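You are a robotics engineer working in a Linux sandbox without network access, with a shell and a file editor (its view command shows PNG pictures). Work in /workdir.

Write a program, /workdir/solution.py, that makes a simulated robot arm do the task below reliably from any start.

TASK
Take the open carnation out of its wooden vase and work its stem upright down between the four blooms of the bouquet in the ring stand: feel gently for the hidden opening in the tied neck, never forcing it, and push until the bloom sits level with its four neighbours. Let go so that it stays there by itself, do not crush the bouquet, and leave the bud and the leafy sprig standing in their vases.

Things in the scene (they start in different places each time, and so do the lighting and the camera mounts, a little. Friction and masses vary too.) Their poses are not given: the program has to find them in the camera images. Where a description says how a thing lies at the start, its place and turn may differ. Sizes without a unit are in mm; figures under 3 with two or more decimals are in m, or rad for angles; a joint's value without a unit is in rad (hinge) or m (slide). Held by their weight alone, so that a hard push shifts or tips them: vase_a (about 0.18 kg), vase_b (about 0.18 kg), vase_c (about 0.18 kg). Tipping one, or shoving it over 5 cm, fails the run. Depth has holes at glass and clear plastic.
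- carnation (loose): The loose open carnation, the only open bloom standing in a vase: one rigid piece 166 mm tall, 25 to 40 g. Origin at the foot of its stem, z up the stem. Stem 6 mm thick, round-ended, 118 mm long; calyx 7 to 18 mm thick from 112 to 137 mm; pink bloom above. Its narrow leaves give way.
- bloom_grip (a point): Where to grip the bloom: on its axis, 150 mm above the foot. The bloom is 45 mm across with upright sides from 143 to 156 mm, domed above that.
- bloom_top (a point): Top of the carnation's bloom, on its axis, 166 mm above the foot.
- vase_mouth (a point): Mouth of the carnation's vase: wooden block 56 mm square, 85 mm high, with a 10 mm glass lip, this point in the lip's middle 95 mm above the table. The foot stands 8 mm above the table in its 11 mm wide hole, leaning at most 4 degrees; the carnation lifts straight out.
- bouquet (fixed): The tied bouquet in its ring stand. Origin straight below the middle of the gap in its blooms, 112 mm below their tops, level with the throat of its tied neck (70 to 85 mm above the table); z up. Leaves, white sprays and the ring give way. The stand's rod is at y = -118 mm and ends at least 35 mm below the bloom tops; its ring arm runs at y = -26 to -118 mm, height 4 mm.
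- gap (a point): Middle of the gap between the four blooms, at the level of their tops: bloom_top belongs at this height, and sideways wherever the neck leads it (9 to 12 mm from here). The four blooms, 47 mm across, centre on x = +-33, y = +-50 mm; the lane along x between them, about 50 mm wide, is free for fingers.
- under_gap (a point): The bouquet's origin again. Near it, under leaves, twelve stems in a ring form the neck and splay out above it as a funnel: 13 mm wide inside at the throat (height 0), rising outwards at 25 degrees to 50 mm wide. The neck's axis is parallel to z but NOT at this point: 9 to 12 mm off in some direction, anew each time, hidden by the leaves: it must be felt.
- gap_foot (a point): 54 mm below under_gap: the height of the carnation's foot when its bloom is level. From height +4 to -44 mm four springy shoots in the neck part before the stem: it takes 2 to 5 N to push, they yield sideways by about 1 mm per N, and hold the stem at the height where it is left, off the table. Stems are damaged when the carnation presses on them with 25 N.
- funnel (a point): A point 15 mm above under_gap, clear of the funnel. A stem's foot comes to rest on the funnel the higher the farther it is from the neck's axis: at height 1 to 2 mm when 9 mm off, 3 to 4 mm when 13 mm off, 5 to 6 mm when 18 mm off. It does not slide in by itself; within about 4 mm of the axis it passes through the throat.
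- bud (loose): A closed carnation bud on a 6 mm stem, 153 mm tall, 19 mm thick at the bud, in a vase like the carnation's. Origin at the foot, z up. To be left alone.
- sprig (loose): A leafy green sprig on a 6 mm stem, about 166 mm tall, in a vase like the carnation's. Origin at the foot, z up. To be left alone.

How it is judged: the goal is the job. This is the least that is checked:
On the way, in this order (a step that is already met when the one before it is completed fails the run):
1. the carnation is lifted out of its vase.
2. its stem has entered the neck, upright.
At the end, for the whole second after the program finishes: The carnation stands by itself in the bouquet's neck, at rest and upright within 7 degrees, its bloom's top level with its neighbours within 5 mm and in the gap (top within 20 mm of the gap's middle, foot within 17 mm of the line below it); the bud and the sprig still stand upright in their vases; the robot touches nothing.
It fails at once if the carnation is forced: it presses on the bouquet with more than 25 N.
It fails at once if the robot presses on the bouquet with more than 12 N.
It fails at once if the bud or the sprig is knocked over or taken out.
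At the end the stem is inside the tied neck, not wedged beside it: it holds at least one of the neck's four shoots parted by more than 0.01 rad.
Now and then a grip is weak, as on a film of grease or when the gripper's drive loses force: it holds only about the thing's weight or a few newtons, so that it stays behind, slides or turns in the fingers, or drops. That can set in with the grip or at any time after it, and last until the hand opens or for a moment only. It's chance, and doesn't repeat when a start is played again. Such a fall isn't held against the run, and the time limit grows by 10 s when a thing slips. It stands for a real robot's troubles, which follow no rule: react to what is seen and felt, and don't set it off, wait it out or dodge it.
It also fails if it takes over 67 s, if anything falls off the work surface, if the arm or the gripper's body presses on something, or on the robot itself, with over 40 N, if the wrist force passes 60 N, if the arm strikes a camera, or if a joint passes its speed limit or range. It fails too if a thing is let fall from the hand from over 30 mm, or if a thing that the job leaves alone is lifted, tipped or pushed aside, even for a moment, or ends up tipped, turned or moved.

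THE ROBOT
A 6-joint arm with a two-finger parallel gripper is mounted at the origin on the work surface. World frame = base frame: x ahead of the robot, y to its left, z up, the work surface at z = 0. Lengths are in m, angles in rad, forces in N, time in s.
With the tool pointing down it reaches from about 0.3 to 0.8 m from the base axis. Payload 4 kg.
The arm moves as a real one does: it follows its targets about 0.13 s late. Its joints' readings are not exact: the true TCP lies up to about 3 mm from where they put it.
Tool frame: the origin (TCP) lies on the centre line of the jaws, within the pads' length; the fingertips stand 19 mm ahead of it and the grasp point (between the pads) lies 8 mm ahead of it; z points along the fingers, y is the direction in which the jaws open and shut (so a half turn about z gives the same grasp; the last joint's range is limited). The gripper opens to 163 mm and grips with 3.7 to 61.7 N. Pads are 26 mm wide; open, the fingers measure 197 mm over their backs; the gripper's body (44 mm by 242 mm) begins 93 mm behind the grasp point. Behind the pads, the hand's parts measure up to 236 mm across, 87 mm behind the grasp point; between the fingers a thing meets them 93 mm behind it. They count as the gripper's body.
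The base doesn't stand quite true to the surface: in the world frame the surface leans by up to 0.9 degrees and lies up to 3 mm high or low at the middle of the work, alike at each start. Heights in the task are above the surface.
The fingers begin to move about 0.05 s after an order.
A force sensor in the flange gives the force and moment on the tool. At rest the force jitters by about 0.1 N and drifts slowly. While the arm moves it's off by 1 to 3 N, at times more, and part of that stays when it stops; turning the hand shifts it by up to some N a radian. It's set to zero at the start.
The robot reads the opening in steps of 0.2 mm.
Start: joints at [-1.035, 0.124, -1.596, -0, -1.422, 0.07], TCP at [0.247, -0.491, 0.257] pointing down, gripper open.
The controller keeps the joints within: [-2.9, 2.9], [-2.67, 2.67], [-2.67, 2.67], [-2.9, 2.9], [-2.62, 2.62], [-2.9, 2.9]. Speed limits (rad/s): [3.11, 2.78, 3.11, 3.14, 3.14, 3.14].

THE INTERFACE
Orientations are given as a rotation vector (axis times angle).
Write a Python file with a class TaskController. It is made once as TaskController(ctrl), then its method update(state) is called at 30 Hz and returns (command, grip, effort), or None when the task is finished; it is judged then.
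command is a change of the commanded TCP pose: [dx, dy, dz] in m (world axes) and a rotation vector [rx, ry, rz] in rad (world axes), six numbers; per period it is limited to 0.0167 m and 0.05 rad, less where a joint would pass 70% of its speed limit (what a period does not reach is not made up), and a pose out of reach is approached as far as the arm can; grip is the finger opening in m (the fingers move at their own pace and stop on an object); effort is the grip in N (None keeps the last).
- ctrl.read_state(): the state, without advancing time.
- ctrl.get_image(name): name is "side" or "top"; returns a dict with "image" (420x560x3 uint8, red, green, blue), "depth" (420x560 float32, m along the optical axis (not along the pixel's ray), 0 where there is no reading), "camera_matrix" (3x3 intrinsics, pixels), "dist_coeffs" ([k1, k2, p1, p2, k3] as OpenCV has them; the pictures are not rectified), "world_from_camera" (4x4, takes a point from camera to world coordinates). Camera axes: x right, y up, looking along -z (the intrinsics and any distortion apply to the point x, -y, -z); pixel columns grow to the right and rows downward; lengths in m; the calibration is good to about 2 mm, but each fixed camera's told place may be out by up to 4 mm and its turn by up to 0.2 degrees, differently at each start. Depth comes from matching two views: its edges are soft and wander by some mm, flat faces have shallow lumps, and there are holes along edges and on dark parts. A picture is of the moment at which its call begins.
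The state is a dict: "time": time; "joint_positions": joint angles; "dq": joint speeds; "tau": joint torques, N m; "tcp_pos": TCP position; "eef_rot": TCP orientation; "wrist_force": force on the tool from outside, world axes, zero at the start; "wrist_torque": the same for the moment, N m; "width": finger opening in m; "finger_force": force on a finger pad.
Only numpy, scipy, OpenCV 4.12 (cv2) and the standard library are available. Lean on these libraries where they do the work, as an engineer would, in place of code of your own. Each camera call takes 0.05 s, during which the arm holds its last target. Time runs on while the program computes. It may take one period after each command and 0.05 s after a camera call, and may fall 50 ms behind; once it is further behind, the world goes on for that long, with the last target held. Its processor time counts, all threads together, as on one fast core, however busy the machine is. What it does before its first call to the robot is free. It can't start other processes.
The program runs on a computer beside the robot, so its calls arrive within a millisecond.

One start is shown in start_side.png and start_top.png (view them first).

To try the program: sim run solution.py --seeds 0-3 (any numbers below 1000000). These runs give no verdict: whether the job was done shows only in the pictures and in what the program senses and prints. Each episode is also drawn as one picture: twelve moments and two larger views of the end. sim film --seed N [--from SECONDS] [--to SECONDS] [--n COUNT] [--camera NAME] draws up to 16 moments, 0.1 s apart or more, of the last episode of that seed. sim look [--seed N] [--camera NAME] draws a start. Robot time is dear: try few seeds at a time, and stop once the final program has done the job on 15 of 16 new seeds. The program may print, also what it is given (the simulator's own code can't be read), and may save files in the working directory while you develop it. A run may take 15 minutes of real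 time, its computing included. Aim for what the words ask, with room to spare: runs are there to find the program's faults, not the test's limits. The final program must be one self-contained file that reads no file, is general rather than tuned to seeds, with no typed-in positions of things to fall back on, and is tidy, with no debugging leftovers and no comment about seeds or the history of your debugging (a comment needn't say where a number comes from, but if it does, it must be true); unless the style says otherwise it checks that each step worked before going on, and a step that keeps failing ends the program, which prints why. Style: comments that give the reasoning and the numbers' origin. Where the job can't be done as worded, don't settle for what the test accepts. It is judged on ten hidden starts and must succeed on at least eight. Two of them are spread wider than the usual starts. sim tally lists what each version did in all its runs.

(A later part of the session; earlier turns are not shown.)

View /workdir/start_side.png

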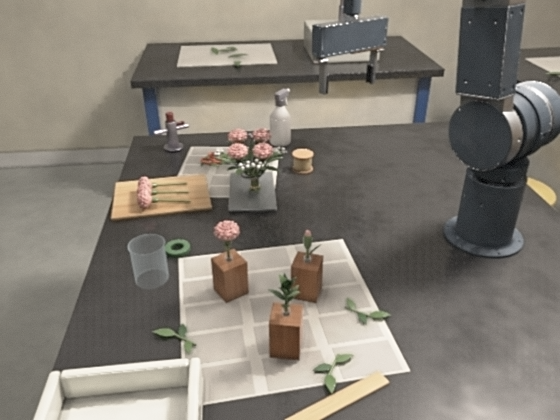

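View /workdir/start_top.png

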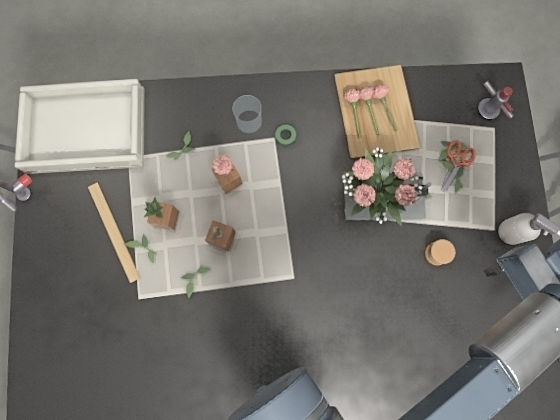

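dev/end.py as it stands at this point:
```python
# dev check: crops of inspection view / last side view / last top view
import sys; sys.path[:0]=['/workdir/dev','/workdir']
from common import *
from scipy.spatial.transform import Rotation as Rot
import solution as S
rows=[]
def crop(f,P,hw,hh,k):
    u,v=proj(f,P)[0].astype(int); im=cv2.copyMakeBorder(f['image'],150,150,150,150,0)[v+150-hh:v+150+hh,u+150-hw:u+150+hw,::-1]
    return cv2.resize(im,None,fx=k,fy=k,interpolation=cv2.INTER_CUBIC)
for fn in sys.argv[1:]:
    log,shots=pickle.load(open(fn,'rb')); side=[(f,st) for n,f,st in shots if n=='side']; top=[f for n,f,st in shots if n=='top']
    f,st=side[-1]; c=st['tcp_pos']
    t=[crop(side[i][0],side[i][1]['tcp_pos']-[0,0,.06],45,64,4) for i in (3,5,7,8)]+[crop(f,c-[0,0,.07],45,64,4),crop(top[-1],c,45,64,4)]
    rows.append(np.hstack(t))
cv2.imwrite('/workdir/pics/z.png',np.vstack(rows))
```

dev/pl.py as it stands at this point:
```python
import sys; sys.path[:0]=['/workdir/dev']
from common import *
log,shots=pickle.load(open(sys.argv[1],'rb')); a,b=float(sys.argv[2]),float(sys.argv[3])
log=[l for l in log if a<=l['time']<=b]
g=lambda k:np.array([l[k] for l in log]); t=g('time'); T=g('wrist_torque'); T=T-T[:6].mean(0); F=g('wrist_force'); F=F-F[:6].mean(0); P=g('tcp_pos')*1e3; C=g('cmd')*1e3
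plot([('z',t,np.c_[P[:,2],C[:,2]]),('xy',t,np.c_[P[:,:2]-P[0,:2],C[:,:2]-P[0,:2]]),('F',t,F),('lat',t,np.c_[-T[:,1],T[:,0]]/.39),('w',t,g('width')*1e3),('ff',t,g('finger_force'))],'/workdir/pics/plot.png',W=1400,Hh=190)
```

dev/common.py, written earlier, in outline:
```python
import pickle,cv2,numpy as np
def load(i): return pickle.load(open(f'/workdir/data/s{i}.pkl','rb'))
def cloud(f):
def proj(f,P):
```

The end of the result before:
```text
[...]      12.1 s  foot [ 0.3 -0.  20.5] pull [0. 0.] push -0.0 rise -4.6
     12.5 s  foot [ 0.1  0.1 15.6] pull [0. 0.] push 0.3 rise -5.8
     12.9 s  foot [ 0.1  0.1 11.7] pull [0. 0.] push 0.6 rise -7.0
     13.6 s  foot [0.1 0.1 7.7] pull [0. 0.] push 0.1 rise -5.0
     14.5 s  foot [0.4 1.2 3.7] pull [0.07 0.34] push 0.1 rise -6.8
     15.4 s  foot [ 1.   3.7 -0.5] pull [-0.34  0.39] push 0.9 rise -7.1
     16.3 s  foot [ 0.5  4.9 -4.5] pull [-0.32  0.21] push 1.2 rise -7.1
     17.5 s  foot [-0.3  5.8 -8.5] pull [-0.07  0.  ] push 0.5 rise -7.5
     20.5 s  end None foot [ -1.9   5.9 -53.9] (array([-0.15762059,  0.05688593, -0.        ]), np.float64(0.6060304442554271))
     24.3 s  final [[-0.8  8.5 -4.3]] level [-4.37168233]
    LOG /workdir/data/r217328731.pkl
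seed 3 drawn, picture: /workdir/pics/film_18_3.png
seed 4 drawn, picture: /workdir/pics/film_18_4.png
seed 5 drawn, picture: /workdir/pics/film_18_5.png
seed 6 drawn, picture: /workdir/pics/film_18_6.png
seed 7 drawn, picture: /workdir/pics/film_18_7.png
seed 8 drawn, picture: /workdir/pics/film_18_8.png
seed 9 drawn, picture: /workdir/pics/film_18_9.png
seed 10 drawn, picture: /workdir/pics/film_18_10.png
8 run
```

```bash
cd /workdir; python3 dev/end.py data/r217298595.pkl data/r217288571.pkl data/r217328731.pkl; python3 dev/pl.py data/r217298595.pkl 4 21; sim film --seed 7 --from 19.8 --to 22.0 --n 12 --camera side
```

View /workdir/pics/z.png

View /workdir/pics/plot.png

```text
picture: /workdir/pics/part_0_7.png
```

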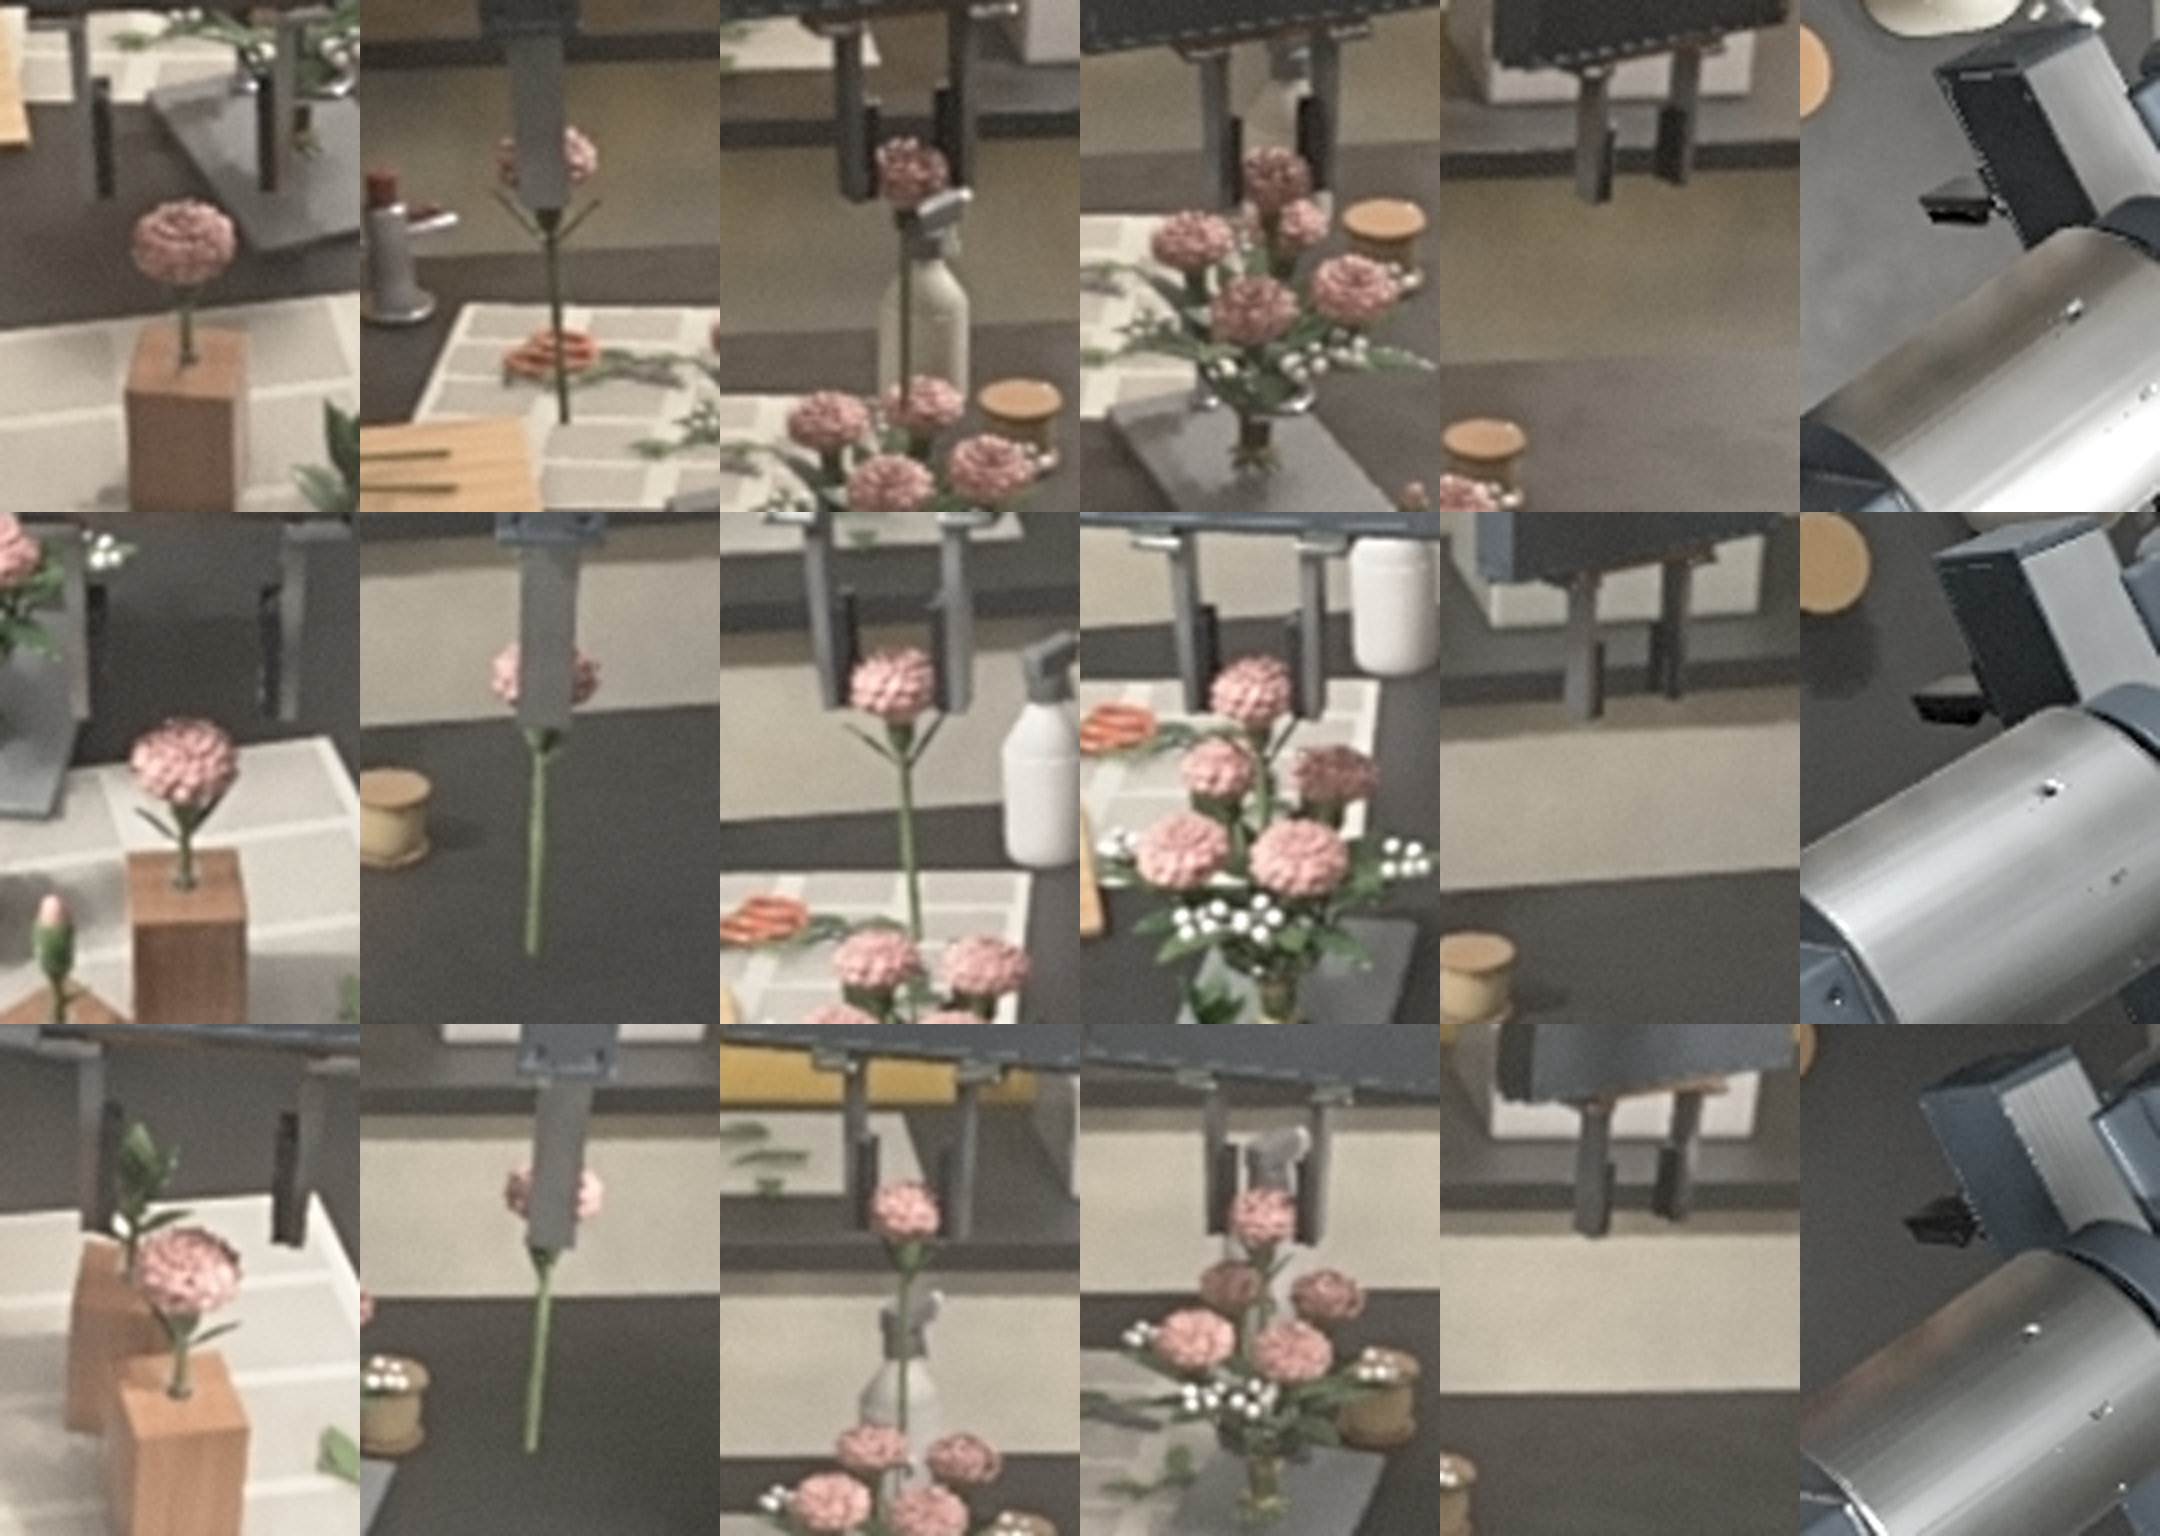

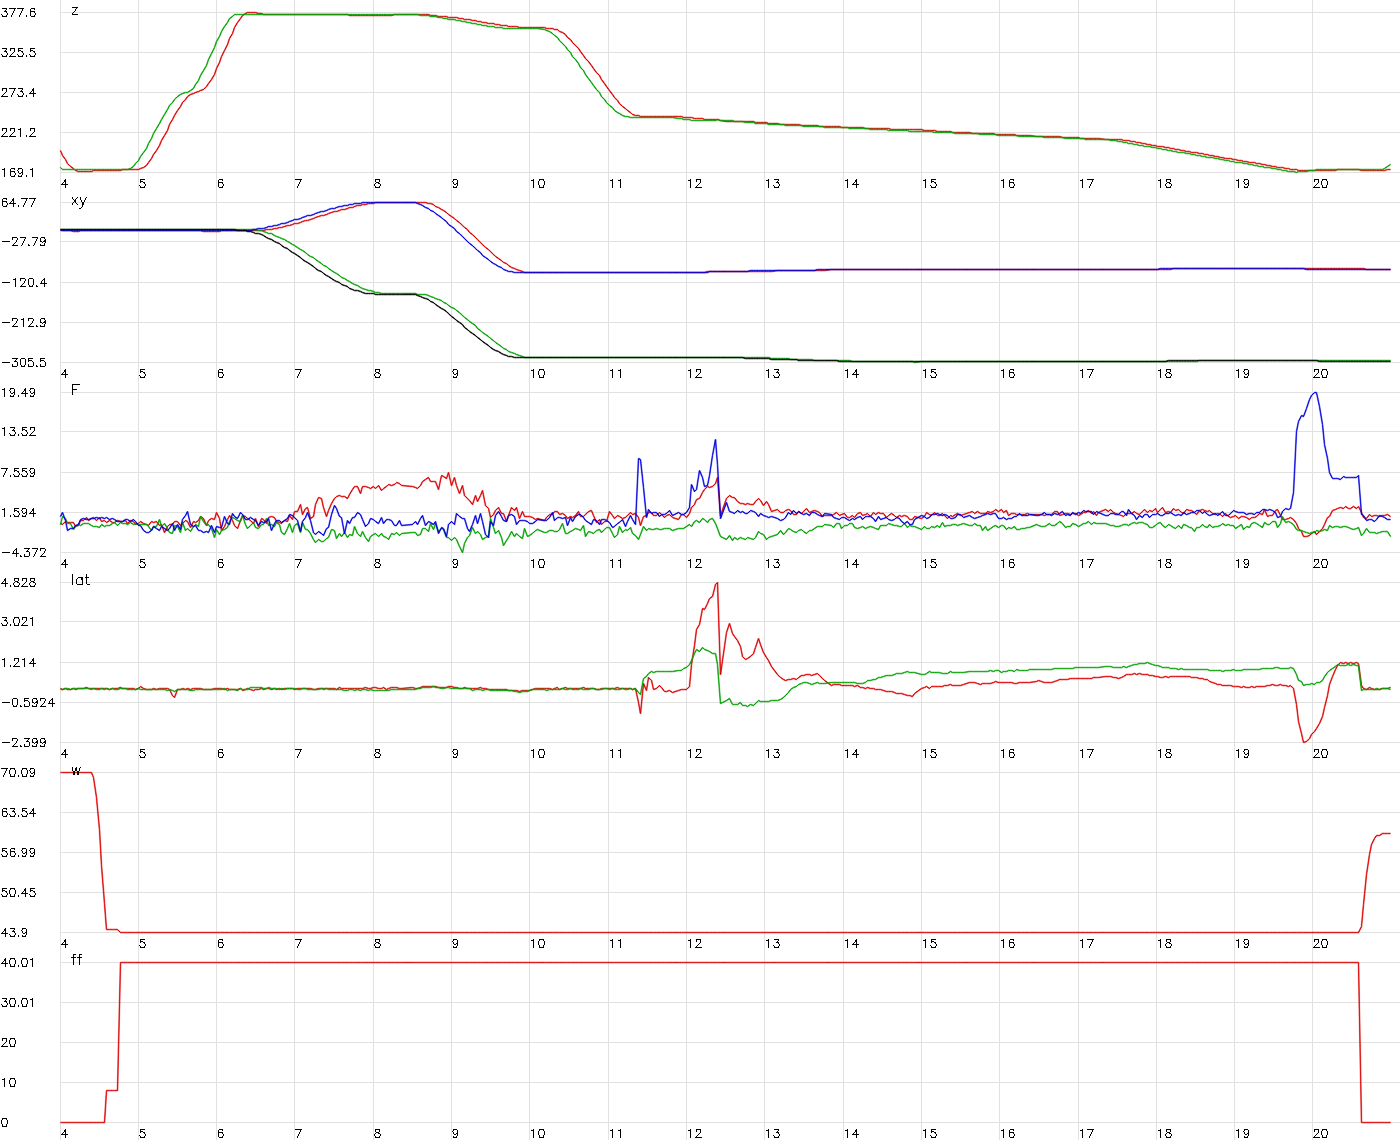

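```bash
cd /workdir; python3 - <<'E'
import sys; sys.path[:0]=['/workdir/dev','/workdir']
from common import *
R={3:'217120056',4:'217124015',5:'217134547',6:'217147217',7:'217288571',8:'217298595',9:'217299525',10:'217328731'}
def crop(f,P,hw,hh,k):
    u,v=proj(f,P)[0].astype(int); im=cv2.copyMakeBorder(f['image'],150,150,150,150,0)[v+150-hh:v+150+hh,u+150-hw:u+150+hw,::-1]
    im=cv2.resize(im,None,fx=k,fy=k,interpolation=cv2.INTER_CUBIC)
    for Q in ([0,0,0],[0,0,-.158]):
        a=(proj(f,P+np.array(Q))[0]-[u-hw,v-hh]+.5)*k; cv2.circle(im,tuple(a.astype(int)),3,(255,0,0),-1)
    return im
rows=[]
for s in (3,7,9,4):
    log,shots=pickle.load(open(f'data/r{R[s]}.pkl','rb')); side=[f for n,f,st in shots if n=='side']; top=[f for n,f,st in shots if n=='top']
    c=[l for l in log if l['finger_force']>30][-1]['tcp_pos']
    rows.append(np.vstack([crop(side[-1],c,45,75,5)[200:],crop(top[-1],c,45,45,5)]))
cv2.imwrite('pics/z.png',np.hstack(rows))
E
python3 dev/pl.py data/r217288571.pkl 13 21.6
```

View /workdir/pics/z.png

View /workdir/pics/part_0_7.png

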